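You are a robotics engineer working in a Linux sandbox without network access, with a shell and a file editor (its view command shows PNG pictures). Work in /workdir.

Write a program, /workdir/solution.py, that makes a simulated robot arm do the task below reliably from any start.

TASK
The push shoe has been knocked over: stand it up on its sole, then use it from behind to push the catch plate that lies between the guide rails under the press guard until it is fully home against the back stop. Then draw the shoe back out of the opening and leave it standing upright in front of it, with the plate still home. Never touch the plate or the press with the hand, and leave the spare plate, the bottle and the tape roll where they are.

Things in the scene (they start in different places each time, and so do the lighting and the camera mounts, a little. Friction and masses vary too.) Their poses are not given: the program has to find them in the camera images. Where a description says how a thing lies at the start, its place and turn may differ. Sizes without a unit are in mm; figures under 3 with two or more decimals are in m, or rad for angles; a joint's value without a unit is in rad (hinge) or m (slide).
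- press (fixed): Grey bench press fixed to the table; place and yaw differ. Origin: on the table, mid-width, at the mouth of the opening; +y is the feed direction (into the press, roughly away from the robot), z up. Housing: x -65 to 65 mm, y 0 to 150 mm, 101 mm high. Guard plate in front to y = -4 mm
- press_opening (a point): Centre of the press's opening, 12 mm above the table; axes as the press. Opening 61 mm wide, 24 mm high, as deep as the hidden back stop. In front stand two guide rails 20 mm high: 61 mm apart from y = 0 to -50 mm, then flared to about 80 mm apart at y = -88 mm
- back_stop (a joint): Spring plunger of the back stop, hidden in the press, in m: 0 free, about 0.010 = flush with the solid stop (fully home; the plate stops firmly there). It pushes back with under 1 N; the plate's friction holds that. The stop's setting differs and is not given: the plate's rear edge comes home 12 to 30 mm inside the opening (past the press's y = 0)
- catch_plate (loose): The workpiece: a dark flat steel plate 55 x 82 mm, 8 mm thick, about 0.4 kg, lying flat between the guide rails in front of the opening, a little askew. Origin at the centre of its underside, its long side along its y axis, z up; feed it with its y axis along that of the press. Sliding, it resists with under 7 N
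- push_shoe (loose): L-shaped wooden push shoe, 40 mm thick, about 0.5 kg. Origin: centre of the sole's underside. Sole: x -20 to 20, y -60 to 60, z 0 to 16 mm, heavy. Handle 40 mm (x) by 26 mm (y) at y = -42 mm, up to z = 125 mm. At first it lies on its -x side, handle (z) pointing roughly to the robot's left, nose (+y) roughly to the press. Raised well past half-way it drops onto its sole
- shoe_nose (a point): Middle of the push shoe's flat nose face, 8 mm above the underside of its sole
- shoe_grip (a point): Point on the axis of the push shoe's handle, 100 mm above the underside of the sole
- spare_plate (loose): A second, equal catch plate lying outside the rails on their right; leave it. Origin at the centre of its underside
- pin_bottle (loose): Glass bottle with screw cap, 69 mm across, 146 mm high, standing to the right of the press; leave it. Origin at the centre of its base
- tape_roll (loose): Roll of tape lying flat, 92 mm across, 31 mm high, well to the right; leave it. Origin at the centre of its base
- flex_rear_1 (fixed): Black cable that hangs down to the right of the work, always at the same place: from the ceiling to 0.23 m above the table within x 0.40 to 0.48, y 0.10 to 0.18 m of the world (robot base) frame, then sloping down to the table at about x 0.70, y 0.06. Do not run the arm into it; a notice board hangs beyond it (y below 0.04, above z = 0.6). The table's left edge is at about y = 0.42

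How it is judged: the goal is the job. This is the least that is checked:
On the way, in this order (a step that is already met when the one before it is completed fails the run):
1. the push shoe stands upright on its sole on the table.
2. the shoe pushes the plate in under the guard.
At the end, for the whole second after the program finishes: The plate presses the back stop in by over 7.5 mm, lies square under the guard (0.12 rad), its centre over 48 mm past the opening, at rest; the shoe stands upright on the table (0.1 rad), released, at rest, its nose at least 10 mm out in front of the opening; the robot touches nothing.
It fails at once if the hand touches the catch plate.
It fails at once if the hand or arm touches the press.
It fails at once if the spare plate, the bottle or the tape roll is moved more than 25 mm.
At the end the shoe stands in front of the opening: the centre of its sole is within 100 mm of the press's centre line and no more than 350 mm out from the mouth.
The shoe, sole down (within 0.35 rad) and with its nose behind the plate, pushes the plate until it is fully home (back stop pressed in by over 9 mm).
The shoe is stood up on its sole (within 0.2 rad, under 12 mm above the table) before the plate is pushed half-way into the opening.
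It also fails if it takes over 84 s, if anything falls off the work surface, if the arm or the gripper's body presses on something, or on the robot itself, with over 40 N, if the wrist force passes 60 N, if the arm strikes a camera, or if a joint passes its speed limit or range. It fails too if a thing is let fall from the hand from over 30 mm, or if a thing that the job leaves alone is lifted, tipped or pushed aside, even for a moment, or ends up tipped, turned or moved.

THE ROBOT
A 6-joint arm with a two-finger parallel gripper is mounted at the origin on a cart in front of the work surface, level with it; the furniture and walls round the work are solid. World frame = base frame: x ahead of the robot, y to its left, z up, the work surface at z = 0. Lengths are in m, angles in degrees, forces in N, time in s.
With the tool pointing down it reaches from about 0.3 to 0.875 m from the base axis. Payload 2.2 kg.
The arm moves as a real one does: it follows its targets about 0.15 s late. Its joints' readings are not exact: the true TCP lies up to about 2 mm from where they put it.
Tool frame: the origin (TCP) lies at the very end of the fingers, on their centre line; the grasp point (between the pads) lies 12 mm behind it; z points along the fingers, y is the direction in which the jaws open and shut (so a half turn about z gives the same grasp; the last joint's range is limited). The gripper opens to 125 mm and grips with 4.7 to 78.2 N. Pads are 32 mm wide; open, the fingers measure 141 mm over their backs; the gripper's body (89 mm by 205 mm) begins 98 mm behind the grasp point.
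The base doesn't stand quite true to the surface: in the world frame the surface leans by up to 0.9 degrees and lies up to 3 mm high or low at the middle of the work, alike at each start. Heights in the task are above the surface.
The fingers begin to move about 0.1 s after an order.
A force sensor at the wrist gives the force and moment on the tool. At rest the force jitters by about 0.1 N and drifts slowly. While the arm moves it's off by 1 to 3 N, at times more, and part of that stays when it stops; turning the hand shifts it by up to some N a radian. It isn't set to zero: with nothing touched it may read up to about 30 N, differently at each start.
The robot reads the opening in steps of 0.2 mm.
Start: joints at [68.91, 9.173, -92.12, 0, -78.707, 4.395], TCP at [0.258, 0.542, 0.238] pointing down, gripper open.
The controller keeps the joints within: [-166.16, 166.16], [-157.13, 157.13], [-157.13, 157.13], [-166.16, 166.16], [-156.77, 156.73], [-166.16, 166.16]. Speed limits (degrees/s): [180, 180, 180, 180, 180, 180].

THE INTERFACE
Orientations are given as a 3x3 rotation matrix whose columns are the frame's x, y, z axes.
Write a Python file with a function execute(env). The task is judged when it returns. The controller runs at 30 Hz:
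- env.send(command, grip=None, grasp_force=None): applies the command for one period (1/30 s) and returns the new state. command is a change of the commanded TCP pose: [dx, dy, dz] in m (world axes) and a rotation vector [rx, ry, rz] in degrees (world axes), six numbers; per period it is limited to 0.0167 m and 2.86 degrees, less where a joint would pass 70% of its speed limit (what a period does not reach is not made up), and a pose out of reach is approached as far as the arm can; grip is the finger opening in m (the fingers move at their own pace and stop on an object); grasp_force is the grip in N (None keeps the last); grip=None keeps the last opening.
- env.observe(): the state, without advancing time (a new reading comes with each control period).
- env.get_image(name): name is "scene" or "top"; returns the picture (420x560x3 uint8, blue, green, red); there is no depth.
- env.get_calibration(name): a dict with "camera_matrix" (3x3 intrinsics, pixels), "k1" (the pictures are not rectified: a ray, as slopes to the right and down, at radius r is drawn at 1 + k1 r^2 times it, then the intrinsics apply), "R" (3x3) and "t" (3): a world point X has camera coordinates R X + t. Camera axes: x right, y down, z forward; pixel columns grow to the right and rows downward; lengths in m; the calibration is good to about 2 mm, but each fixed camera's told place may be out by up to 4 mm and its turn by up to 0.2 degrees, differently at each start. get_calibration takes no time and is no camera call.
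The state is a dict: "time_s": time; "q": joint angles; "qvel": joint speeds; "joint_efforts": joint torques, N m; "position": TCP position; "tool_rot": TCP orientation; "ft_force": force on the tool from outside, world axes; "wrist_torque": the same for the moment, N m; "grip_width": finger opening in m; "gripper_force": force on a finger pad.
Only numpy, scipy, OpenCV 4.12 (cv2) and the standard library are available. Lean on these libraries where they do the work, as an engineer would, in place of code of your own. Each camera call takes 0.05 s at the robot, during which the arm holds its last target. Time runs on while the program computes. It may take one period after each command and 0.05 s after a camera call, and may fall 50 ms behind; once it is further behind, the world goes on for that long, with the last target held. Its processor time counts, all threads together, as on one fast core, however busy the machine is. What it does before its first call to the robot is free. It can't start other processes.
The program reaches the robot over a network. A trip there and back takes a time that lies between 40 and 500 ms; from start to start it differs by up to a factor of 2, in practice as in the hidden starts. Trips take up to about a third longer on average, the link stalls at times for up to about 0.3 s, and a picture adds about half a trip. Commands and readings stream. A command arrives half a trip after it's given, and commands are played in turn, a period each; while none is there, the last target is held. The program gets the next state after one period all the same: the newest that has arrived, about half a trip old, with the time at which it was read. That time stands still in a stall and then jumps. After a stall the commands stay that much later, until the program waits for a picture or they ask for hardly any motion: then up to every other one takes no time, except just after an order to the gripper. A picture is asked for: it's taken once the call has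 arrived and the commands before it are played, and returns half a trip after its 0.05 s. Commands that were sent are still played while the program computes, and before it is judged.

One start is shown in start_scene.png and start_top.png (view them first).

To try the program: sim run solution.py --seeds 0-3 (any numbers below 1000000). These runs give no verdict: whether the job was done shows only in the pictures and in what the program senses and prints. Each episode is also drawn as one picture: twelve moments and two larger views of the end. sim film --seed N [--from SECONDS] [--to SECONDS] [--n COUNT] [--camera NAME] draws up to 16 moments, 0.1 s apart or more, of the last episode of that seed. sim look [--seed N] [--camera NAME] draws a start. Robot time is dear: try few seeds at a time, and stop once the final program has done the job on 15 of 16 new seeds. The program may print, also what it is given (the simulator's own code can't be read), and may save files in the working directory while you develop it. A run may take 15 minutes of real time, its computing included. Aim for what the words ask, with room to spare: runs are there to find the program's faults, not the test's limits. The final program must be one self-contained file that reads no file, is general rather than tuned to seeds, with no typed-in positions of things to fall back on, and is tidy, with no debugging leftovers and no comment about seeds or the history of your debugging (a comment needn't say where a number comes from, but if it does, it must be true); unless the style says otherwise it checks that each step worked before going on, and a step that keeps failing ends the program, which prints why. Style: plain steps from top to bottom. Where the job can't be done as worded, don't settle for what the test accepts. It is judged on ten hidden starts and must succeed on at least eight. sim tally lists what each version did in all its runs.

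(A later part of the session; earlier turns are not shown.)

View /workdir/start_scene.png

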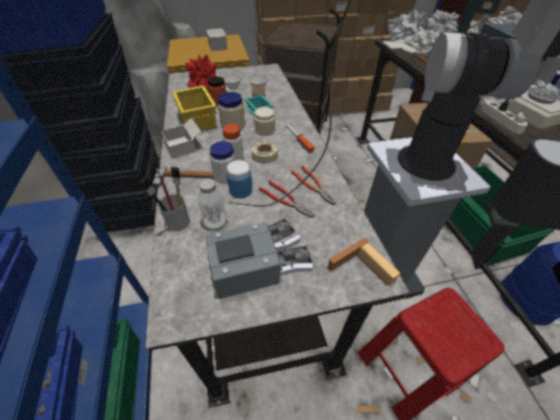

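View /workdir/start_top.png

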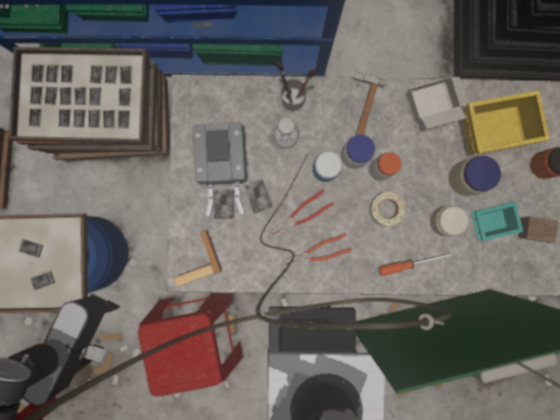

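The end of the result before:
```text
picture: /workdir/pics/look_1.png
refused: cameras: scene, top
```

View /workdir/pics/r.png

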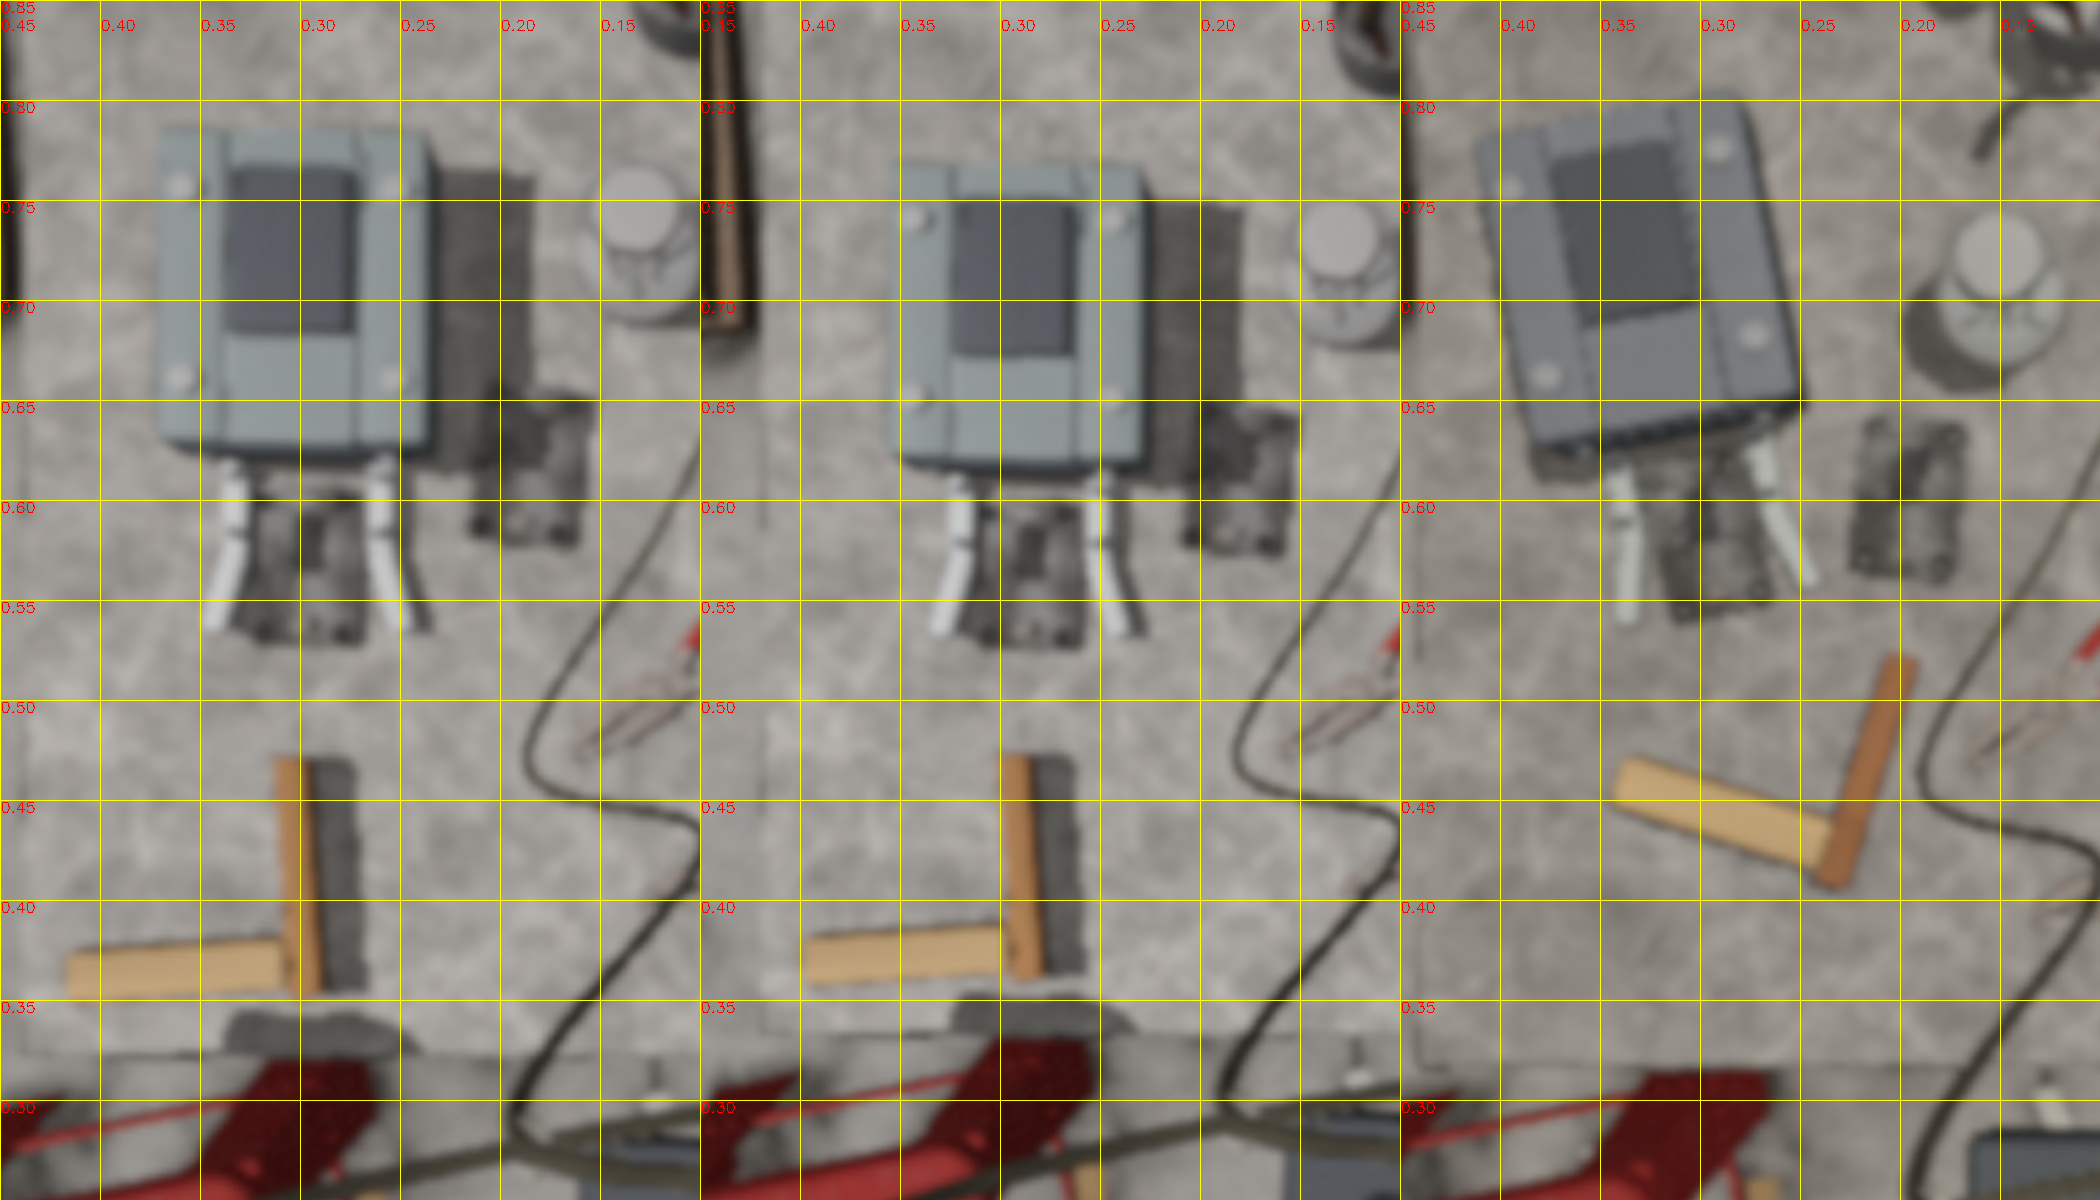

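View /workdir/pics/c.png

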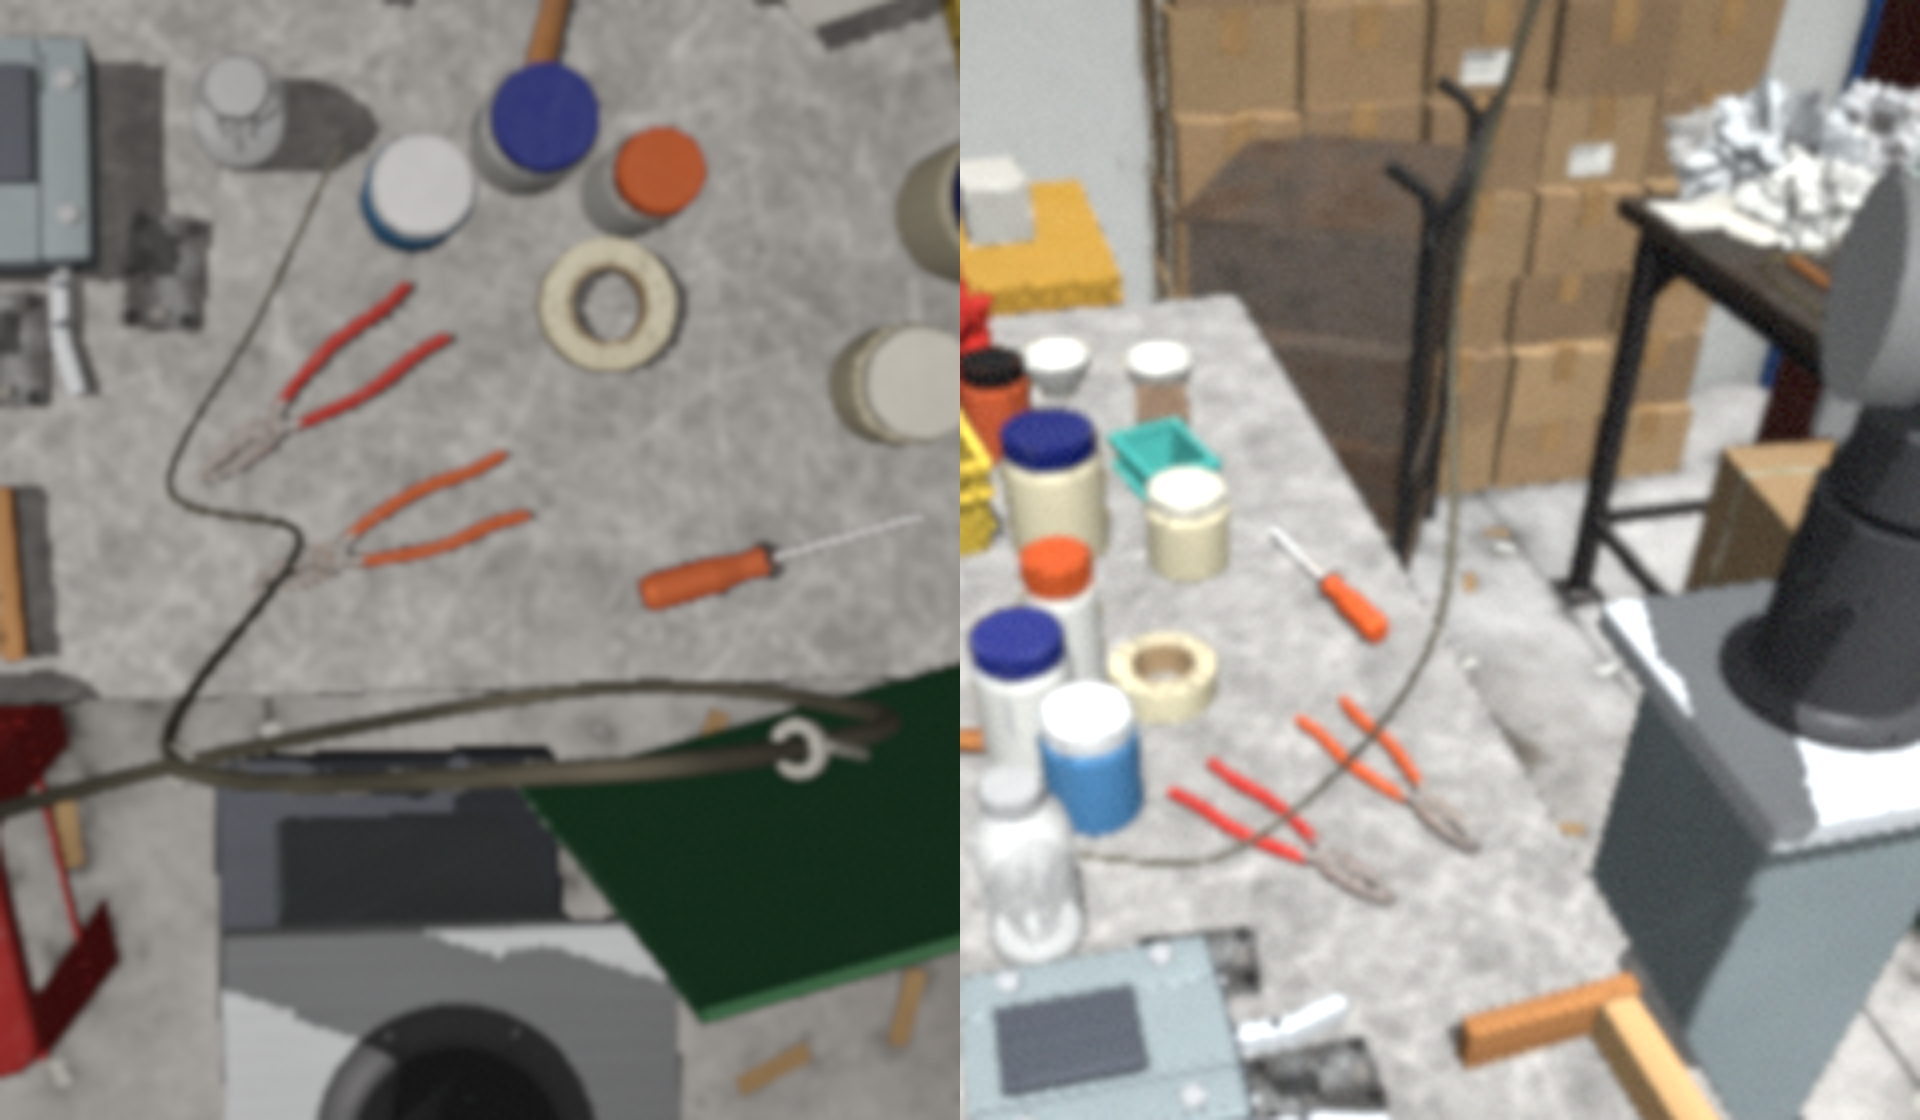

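```bash
cd /workdir; cat > vis.py <<'E'
"""Stand the push shoe up and use it to push the catch plate home in the press."""
from collections import namedtuple
from itertools import product

import cv2
import numpy as np
from scipy.optimize import minimize
from scipy.spatial.transform import Rotation

cv2.setNumThreads(1)


class StepFailed(Exception):
    """A step did not work; the message says why."""


# ---------------------------------------------------------------- frames (4x4 matrices; m, degrees)

def shift(x=0.0, y=0.0, z=0.0):
    frame = np.eye(4)
    frame[:3, 3] = x, y, z
    return frame


def turn(axis, degrees):
    frame = np.eye(4)
    frame[:3, :3] = Rotation.from_euler(axis, degrees, degrees=True).as_matrix()
    return frame


def on_table(x, y, heading):
    """Upright frame at (x, y) whose y axis points `heading` degrees left of straight ahead."""
    return shift(x, y) @ turn("z", heading - 90)


def heading_of(frame):
    return np.degrees(np.arctan2(frame[1, 1], frame[0, 1]))


def place_in(frame, other):
    """Origin of `other` in the coordinates of `frame`."""
    return np.linalg.solve(frame, other)[:3, 3]


# ---------------------------------------------------------------- shapes (corners of convex pieces)

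def box(xs, ys, zs):
    return np.array(list(product(xs, ys, zs))) / 1000


def disc(x, y, z, radius):
    angles = np.linspace(0, 2 * np.pi, 12, endpoint=False)
    return np.array([(x + radius * np.cos(a), y + radius * np.sin(a), z) for a in angles]) / 1000


# How a thing looks: (shape, brightness) marks, compared with a picture inside the shape `area`.
Pattern = namedtuple("Pattern", "area marks")

SHOE = Pattern(box((-30, 30), (-75, 75), (-15, 140)),
               [(box((-20, 20), (-60, 60), (0, 16)), 1), (box((-20, 20), (-55, -29), (16, 125)), 1)])
PRESS_TOP = Pattern(box((-60, 60), (8, 144), (101,)),
                    [(box((-30, 30), (50, 130), (104,)), -1)]
                    + [(disc(x, y, 104, 7), 0.8) for x, y in product((-50, 50), (30, 120))])
RAILS = Pattern(box((-65, 65), (-100, -10), (20,)),
                [(box((30.5 * s, 42.5 * s), (-50, -4), (20,)), 1) for s in (-1, 1)]
                + [(np.vstack([box((30.5 * s, 42.5 * s), (-50,), (20,)),
                               box((40 * s, 52 * s), (-88,), (20,))]), 1) for s in (-1, 1)])

STANDING = np.eye(4)
LYING = shift(z=0.020) @ turn("y", -90)
WORK_AREA = box((250, 900), (50, 500), (0,))     # the part of the bench left of the cable


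# ---------------------------------------------------------------- vision

class View:
    """A camera's picture of the work area, in which known shapes can be found."""
    OVERSAMPLE = 4
    BLUR = 1.0       # pixels

    def __init__(self, env, name):
        self.calibration = env.get_calibration(name)
        picture = np.mean([env.get_image(name) for _ in range(2)], axis=0, dtype=np.float32)
        self.grey = picture.mean(axis=2)
        blue, green, red = cv2.split(picture)
        self.wood = np.clip(((red - blue) / (red + 10) - 0.12) / 0.22, 0, 1) * (green > 0.45 * red)

    def project(self, frame, points):
        """Pixels at which points given in `frame` are drawn."""
        cal = self.calibration
        rotation = cv2.Rodrigues(cal["R"] @ frame[:3, :3])[0]
        pixels, _ = cv2.projectPoints(points, rotation, cal["R"] @ frame[:3, 3] + cal["t"],
                                      cal["camera_matrix"], np.array([cal["k1"], 0, 0, 0]))
        return pixels[:, 0].astype(np.float32)

    def window(self, frame, shape):
        """Rows and columns of the picture that hold a shape."""
        pixels = np.clip(self.project(frame, shape), 0, np.array(self.grey.shape[::-1]) - 1)
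        left, top, width, height = cv2.boundingRect(pixels.astype(np.float32))
        return slice(top, top + height), slice(left, left + width)

    def draw(self, frame, marks, window):
        """The marks as this camera would see them."""
        rows, cols = window
        size = np.array([cols.stop - cols.start, rows.stop - rows.start])
        canvas = np.zeros(size[::-1] * self.OVERSAMPLE, np.float32)
        for shape, value in marks:
            pixels = (self.project(frame, shape) - (cols.start, rows.start) + 0.5) * self.OVERSAMPLE - 0.5
            cv2.fillConvexPoly(canvas, cv2.convexHull(np.int32(np.round(pixels * 16))), value, shift=4)
        return cv2.GaussianBlur(cv2.resize(canvas, size, interpolation=cv2.INTER_AREA), (0, 0), self.BLUR)

    def brightness(self, frame, shape):
        """Median grey level inside a shape."""
        window = self.window(frame, shape)
        return np.median(self.grey[window][self.draw(frame, [(shape, 1)], window) > 0.5])

    def match(self, frame, cues):
        """Mean correlation of (image, pattern) cues with a thing that is at `frame`."""
        scores = []
        for image, pattern in cues:
            window = self.window(frame, pattern.area)
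            weights = self.draw(frame, [(pattern.area, 1)], window).ravel()
            cov = np.cov(image[window].ravel(), self.draw(frame, pattern.marks, window).ravel(), aweights=weights)
            scores.append(cov[0, 1] / np.sqrt(cov[0, 0] * cov[1, 1] + 1e-12))
        return np.mean(scores)

    def search(self, cue, posture):
        """Rough (x, y, heading) of the best match in the work area, one for each heading tried."""
        image, pattern = cue
        middle = WORK_AREA.mean(axis=0)[:2]
        area = self.window(np.eye(4), WORK_AREA)
        to_table = cv2.getPerspectiveTransform(self.project(np.eye(4), WORK_AREA), np.float32(WORK_AREA[:, :2]))
        for heading in range(-50, 51, 5):
            frame = on_table(*middle, heading) @ posture
            window = self.window(frame, pattern.area)
            scores = cv2.matchTemplate(image[area], self.draw(frame, pattern.marks, window), cv2.TM_CCOEFF_NORMED)
            offset = np.add(cv2.minMaxLoc(scores)[3],
                            (area[1].start - window[1].start, area[0].start - window[0].start))
            pixel = self.project(shift(*middle), np.zeros((1, 3))) + offset
            yield (*cv2.perspectiveTransform(pixel[None], to_table)[0, 0], heading)

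    def find(self, cues, posture=STANDING):
        """Frame of the thing that the cues describe, and how well it matches (1 is perfect)."""
        def misfit(pose):
            return -self.match(on_table(*pose) @ posture, cues)

        pose = np.array(min((guess for cue in cues for guess in self.search(cue, posture)), key=misfit))
        for steps in ((0.006, 0.006, 3), (-0.002, -0.002, -1)):
            simplex = pose + np.vstack([np.zeros(3), np.diag(steps)])
            pose = minimize(misfit, pose, method="Nelder-Mead", options={"initial_simplex": simplex, "maxfev": 70}).x
        return on_table(*pose) @ posture, -misfit(pose)

    def find_shoe(self, posture):
        return self.find([(self.wood, SHOE)], posture)

    def find_press(self):
        table = self.brightness(np.eye(4), WORK_AREA)
        lighter_than_table = np.maximum(self.grey - 1.08 * table, 0) * (1 - self.wood)
        return self.find([(lighter_than_table, RAILS), (self.grey, PRESS_TOP)])
E
cat > tv.py <<'E'
from vis import *
import pickle,time,sys
class E:
    def __init__(s,d): s.d=d;s.k=0
    def get_calibration(s,n): return s.d[n+'_cal']
    def get_image(s,n): s.k+=1; return s.d[n][s.k%len(s.d[n])]
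out=[];A=[];B=[]
for i in range(8):
    e=E(pickle.load(open(f'data/s{i}.pkl','rb')))
    for n in('top','scene'):
        t=time.time();v=View(e,n);P,a=v.find_press();S,b=v.find_shoe(LYING)
        print(i,n,'%.1f %.1f %.1f (%.2f) | %.1f %.1f %.1f (%.2f) t %.2f'%(*P[:2,3]*1e3,heading_of(P),a,*S[:2,3]*1e3,heading_of(S),b,time.time()-t), v.brightness(P,box((-20,20),(-85,-30),(8,)))/v.brightness(np.eye(4),WORK_AREA))
        if n=='top':
            im=cv2.resize(e.d[n][0],None,fx=3,fy=3,interpolation=cv2.INTER_CUBIC)
            for F,p in((P,RAILS),(P,PRESS_TOP),(S,SHOE)):
                for s,_ in p.marks: cv2.polylines(im,[cv2.convexHull(np.int32(((v.project(F,s)+.5)*3-.5)*16))],True,(0,255,0),1,cv2.LINE_AA,4)
            out.append(im[300:930,450:930])
            for L,z in((A,20),(B,103)):
                g=box(np.arange(-100,100,.25),np.arange(170,-130,-.25),(z,))
                L.append(cv2.remap(v.grey,v.project(P,g).reshape(800,1200,2),None,cv2.INTER_CUBIC).T)
cv2.imwrite('pics/t.png',np.vstack([np.hstack(out[:4]),np.hstack(out[4:])]))
r=np.hstack([np.mean(A,0),np.mean(B,0)]);r[::40,::4]=255;r[::4,::40]=255;r[680]=0;r[:,400]=0;r[:,1200]=0
cv2.imwrite('pics/r.png',r.clip(0,255).astype('uint8'))
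E
python3 tv.py
```

View /workdir/pics/t.png

View /workdir/pics/r.png

```text
0 top 597.2 298.3 -2.5 (0.91) | 695.6 187.0 -50.0 (0.00) t 0.27 0.7058823
0 scene 590.6 300.2 0.3 (0.93) | 383.2 238.1 -18.1 (0.95) t 0.28 0.6602642
1 top 632.8 307.0 10.7 (0.87) | 462.6 208.5 -17.5 (0.98) t 0.26 0.69766015
1 scene 639.0 308.8 13.7 (0.83) | 468.7 204.7 -17.7 (0.98) t 0.29 0.64375716
2 top 621.1 296.1 -2.0 (0.87) | 413.1 291.8 4.3 (0.97) t 0.25 0.6811512
2 scene 618.4 305.2 0.8 (0.93) | 647.8 196.4 -50.0 (0.00) t 0.29 0.6368821
3 top 612.3 288.1 5.8 (0.90) | 677.9 141.4 -50.0 (0.00) t 0.26 0.7780347
3 scene 615.4 294.5 8.5 (0.86) | 600.3 220.2 -50.0 (0.00) t 0.30 0.63468415
4 top 597.9 293.0 5.1 (0.85) | 697.8 194.3 -50.0 (0.00) t 0.26 0.716143
4 scene 602.0 292.8 8.5 (0.87) | 410.4 269.3 13.5 (0.96) t 0.30 0.6521053
5 top 585.3 317.0 6.1 (0.85) | 662.9 106.5 -50.0 (0.00) t 0.27 0.73606557
5 scene 590.0 318.8 9.5 (0.83) | 443.3 205.6 -8.2 (0.96) t 0.29 0.69028735
6 top 626.5 295.2 3.0 (0.83) | 416.8 245.1 -12.1 (0.93) t 0.25 0.76021636
6 scene 629.7 298.8 5.5 (0.88) | 683.2 193.8 -50.0 (0.00) t 0.28 0.66788703
7 top 629.8 324.8 0.7 (0.87) | 487.4 202.9 -21.7 (0.97) t 0.26 0.68852454
7 scene 627.4 329.0 3.5 (0.88) | 249.4 282.0 -50.0 (0.00) t 0.29 0.648283
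```

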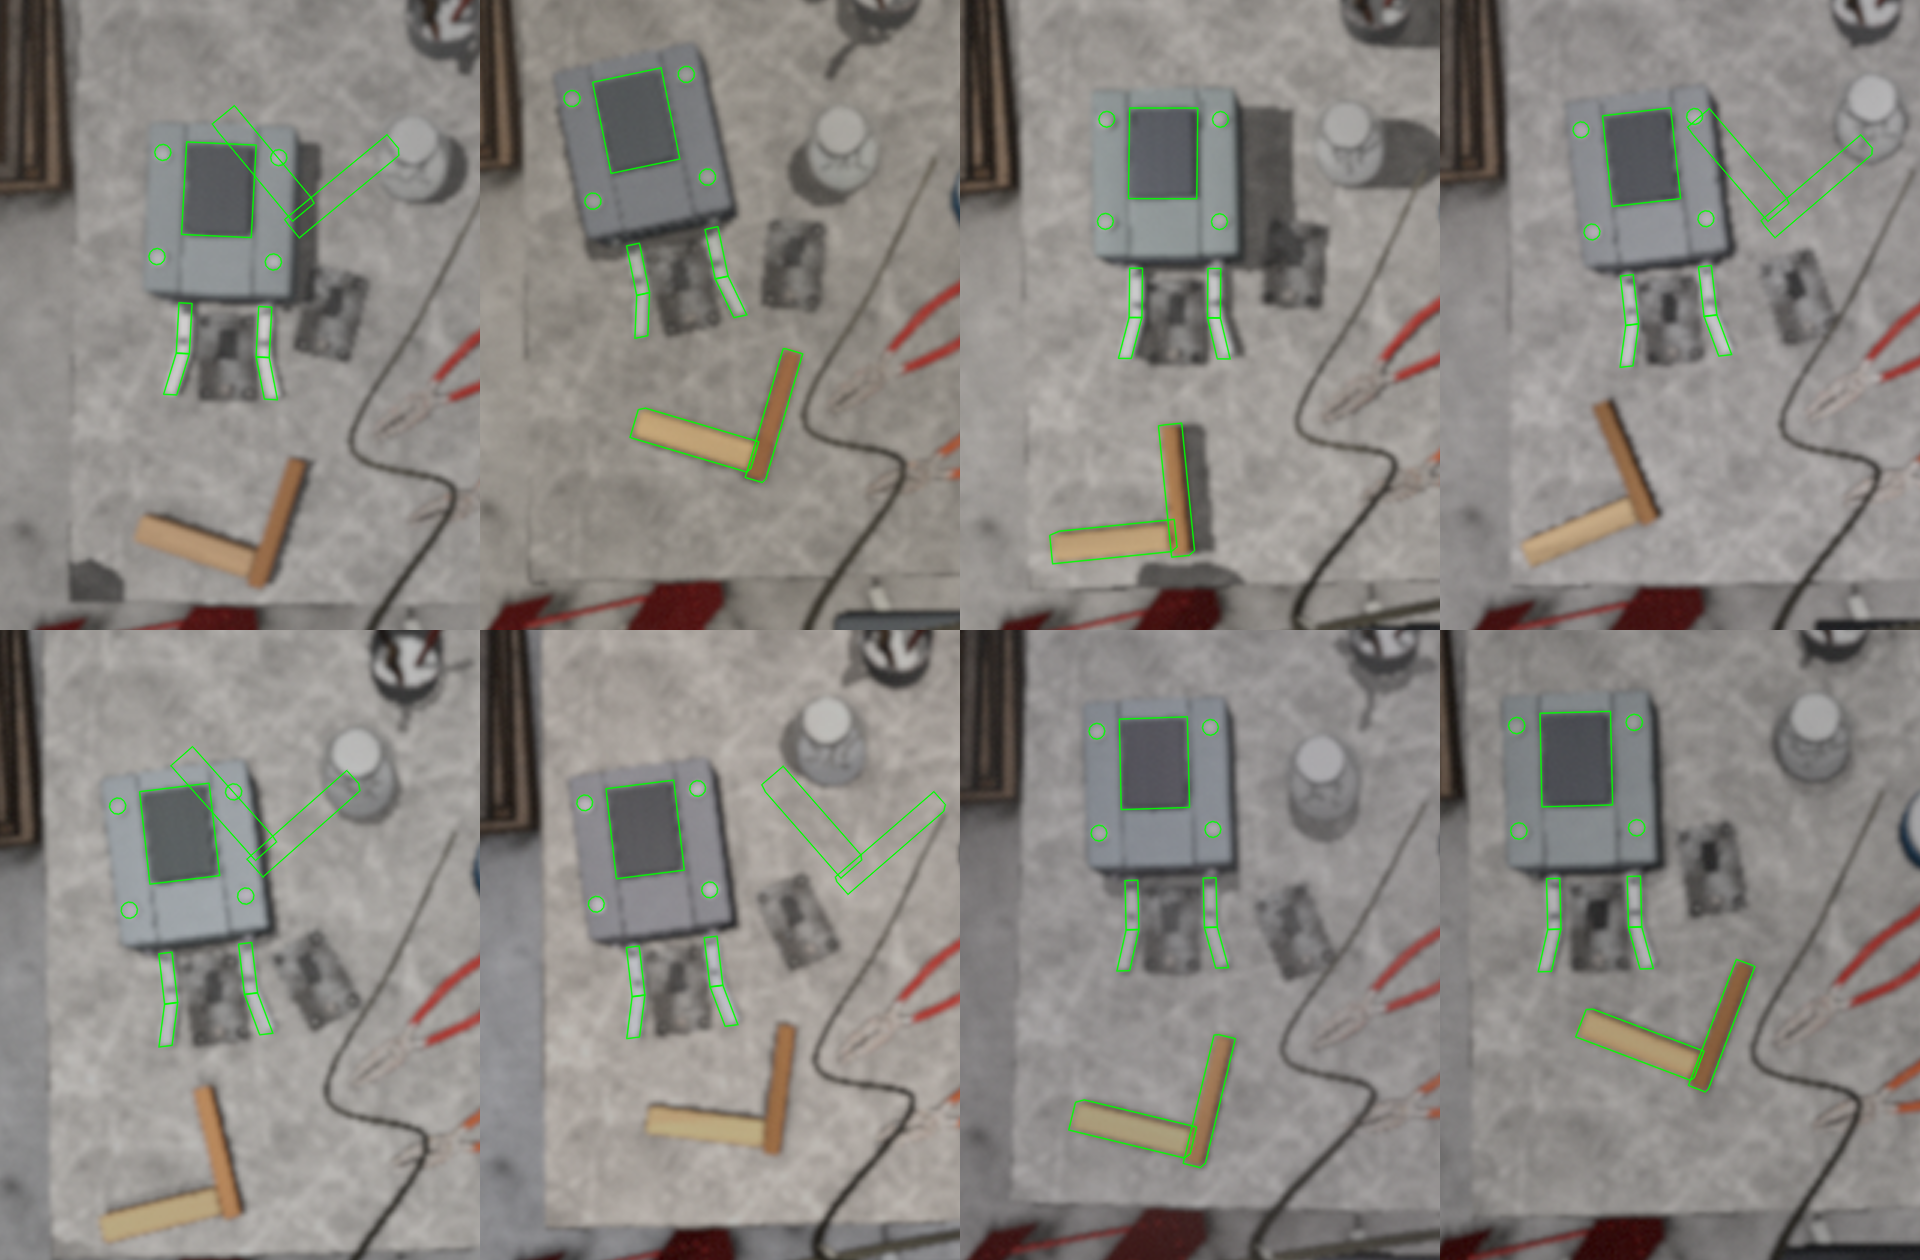

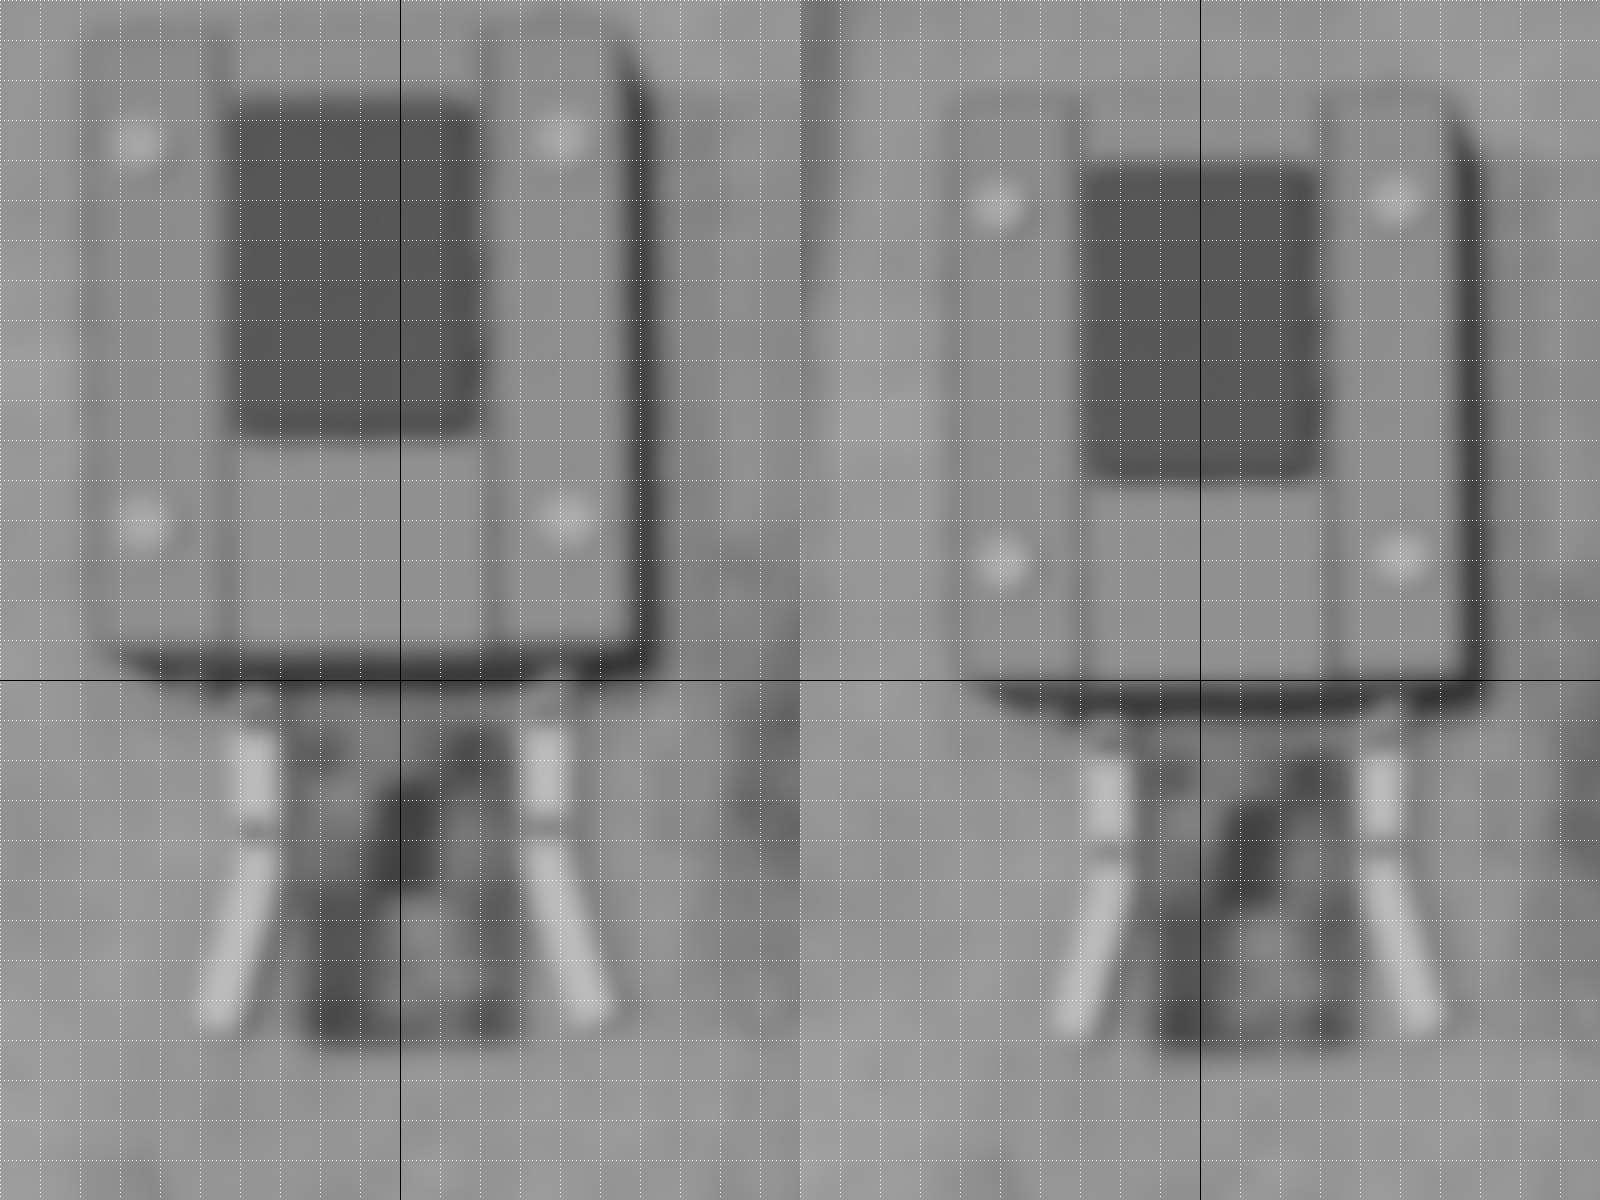

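```bash
cd /workdir; sed -i 's|self.wood = .*|self.wood = expit(((red - blue) / (red + 10) - 0.25) / 0.04) * (green > 0.45 * red)|; s|^from scipy.spatial.transform import Rotation|&\nfrom scipy.special import expit|' vis.py
cat > fm.py <<'E'
from vis import *
import pickle
exec(open('tv.py').read().split('out=[]')[0])
V=[[View(E(pickle.load(open(f'data/s{i}.pkl','rb'))),n) for n in('top','scene')] for i in range(8)]
def mk(p):
    zb,z0,z1,w,y0,y1,xi,xo,yb,xe,ye,ys=p
    T=Pattern(box((-60, 60), (8, 144), (z0,)),[(box((-w, w), (y0, y1), (z0,z1)), -1)]+ [(disc(x, y, zb, 6), 0.7) for x, y in product((-50, 50), (30, 120))])
    R=Pattern(RAILS.area,[(box((xi * s, xo * s), (yb, ys), (20,)), 1) for s in (-1, 1)]+[(np.vstack([box((xi * s, xo * s), (yb,), (20,)),box((xe * s, (xe+xo-xi) * s), (ye,), (20,))]), 1) for s in (-1, 1)])
    return R,T
def ref(v,cues,P):
    pose=np.r_[P[:2,3],heading_of(P)]
    for st in((.003,.003,2),(-.001,-.001,-1)):
        r=minimize(lambda q:-v.match(on_table(*q),cues),pose,method='Nelder-Mead',options=dict(initial_simplex=pose+np.vstack([np.zeros(3),np.diag(st)]),maxfev=70));pose=r.x
    return pose,-r.fun
for vv in V:
  for v in vv:
    v.P=v.find_press()[0]; v.L=np.maximum(v.grey-1.08*v.brightness(np.eye(4),WORK_AREA),0)
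def ev(p):
    R,T=mk(p);o=[]
    for vv in V:
        row=[]
        for v in vv:
            a,s=ref(v,[(v.L,R),(v.grey,T)],v.P);b,sb=ref(v,[(v.L,R)],v.P);c,sc=ref(v,[(v.grey,T)],v.P)
            row.append([s,sb,sc,a[2],b[2],c[2],*(c-b)[:2]*1e3])
        o.append(row)
    print(p);print(np.mean(o,0).round(3))
np.set_printoptions(suppress=True,linewidth=200)
ev([101,96,101,29,51,129,31,41,-40,43,-87,-10])
ev([99,95,99,29,51,129,31,41,-40,43,-87,-10])
ev([99,95,101,28,52,128,31,41,-40,44,-87,-4])
E
python3 fm.py
```

```text
[101, 96, 101, 29, 51, 129, 31, 41, -40, 43, -87, -10]
[[ 0.9    0.838  0.967  3.615  4.153  3.967  1.142 -1.571]
 [ 0.85   0.79   0.944  0.626  1.776  1.451 -0.648 -1.98 ]]
[99, 95, 99, 29, 51, 129, 31, 41, -40, 43, -87, -10]
[[ 0.9    0.838  0.966  3.741  4.153  3.984  1.262 -1.198]
 [ 0.851  0.79   0.945  0.248  1.776  1.416 -0.751 -2.981]]
[99, 95, 101, 28, 52, 128, 31, 41, -40, 44, -87, -4]
[[ 0.883  0.823  0.954  3.699  4.154  3.779  2.936 -0.91 ]
 [ 0.839  0.78   0.939  0.498  1.75   1.668  0.827 -2.587]]
```

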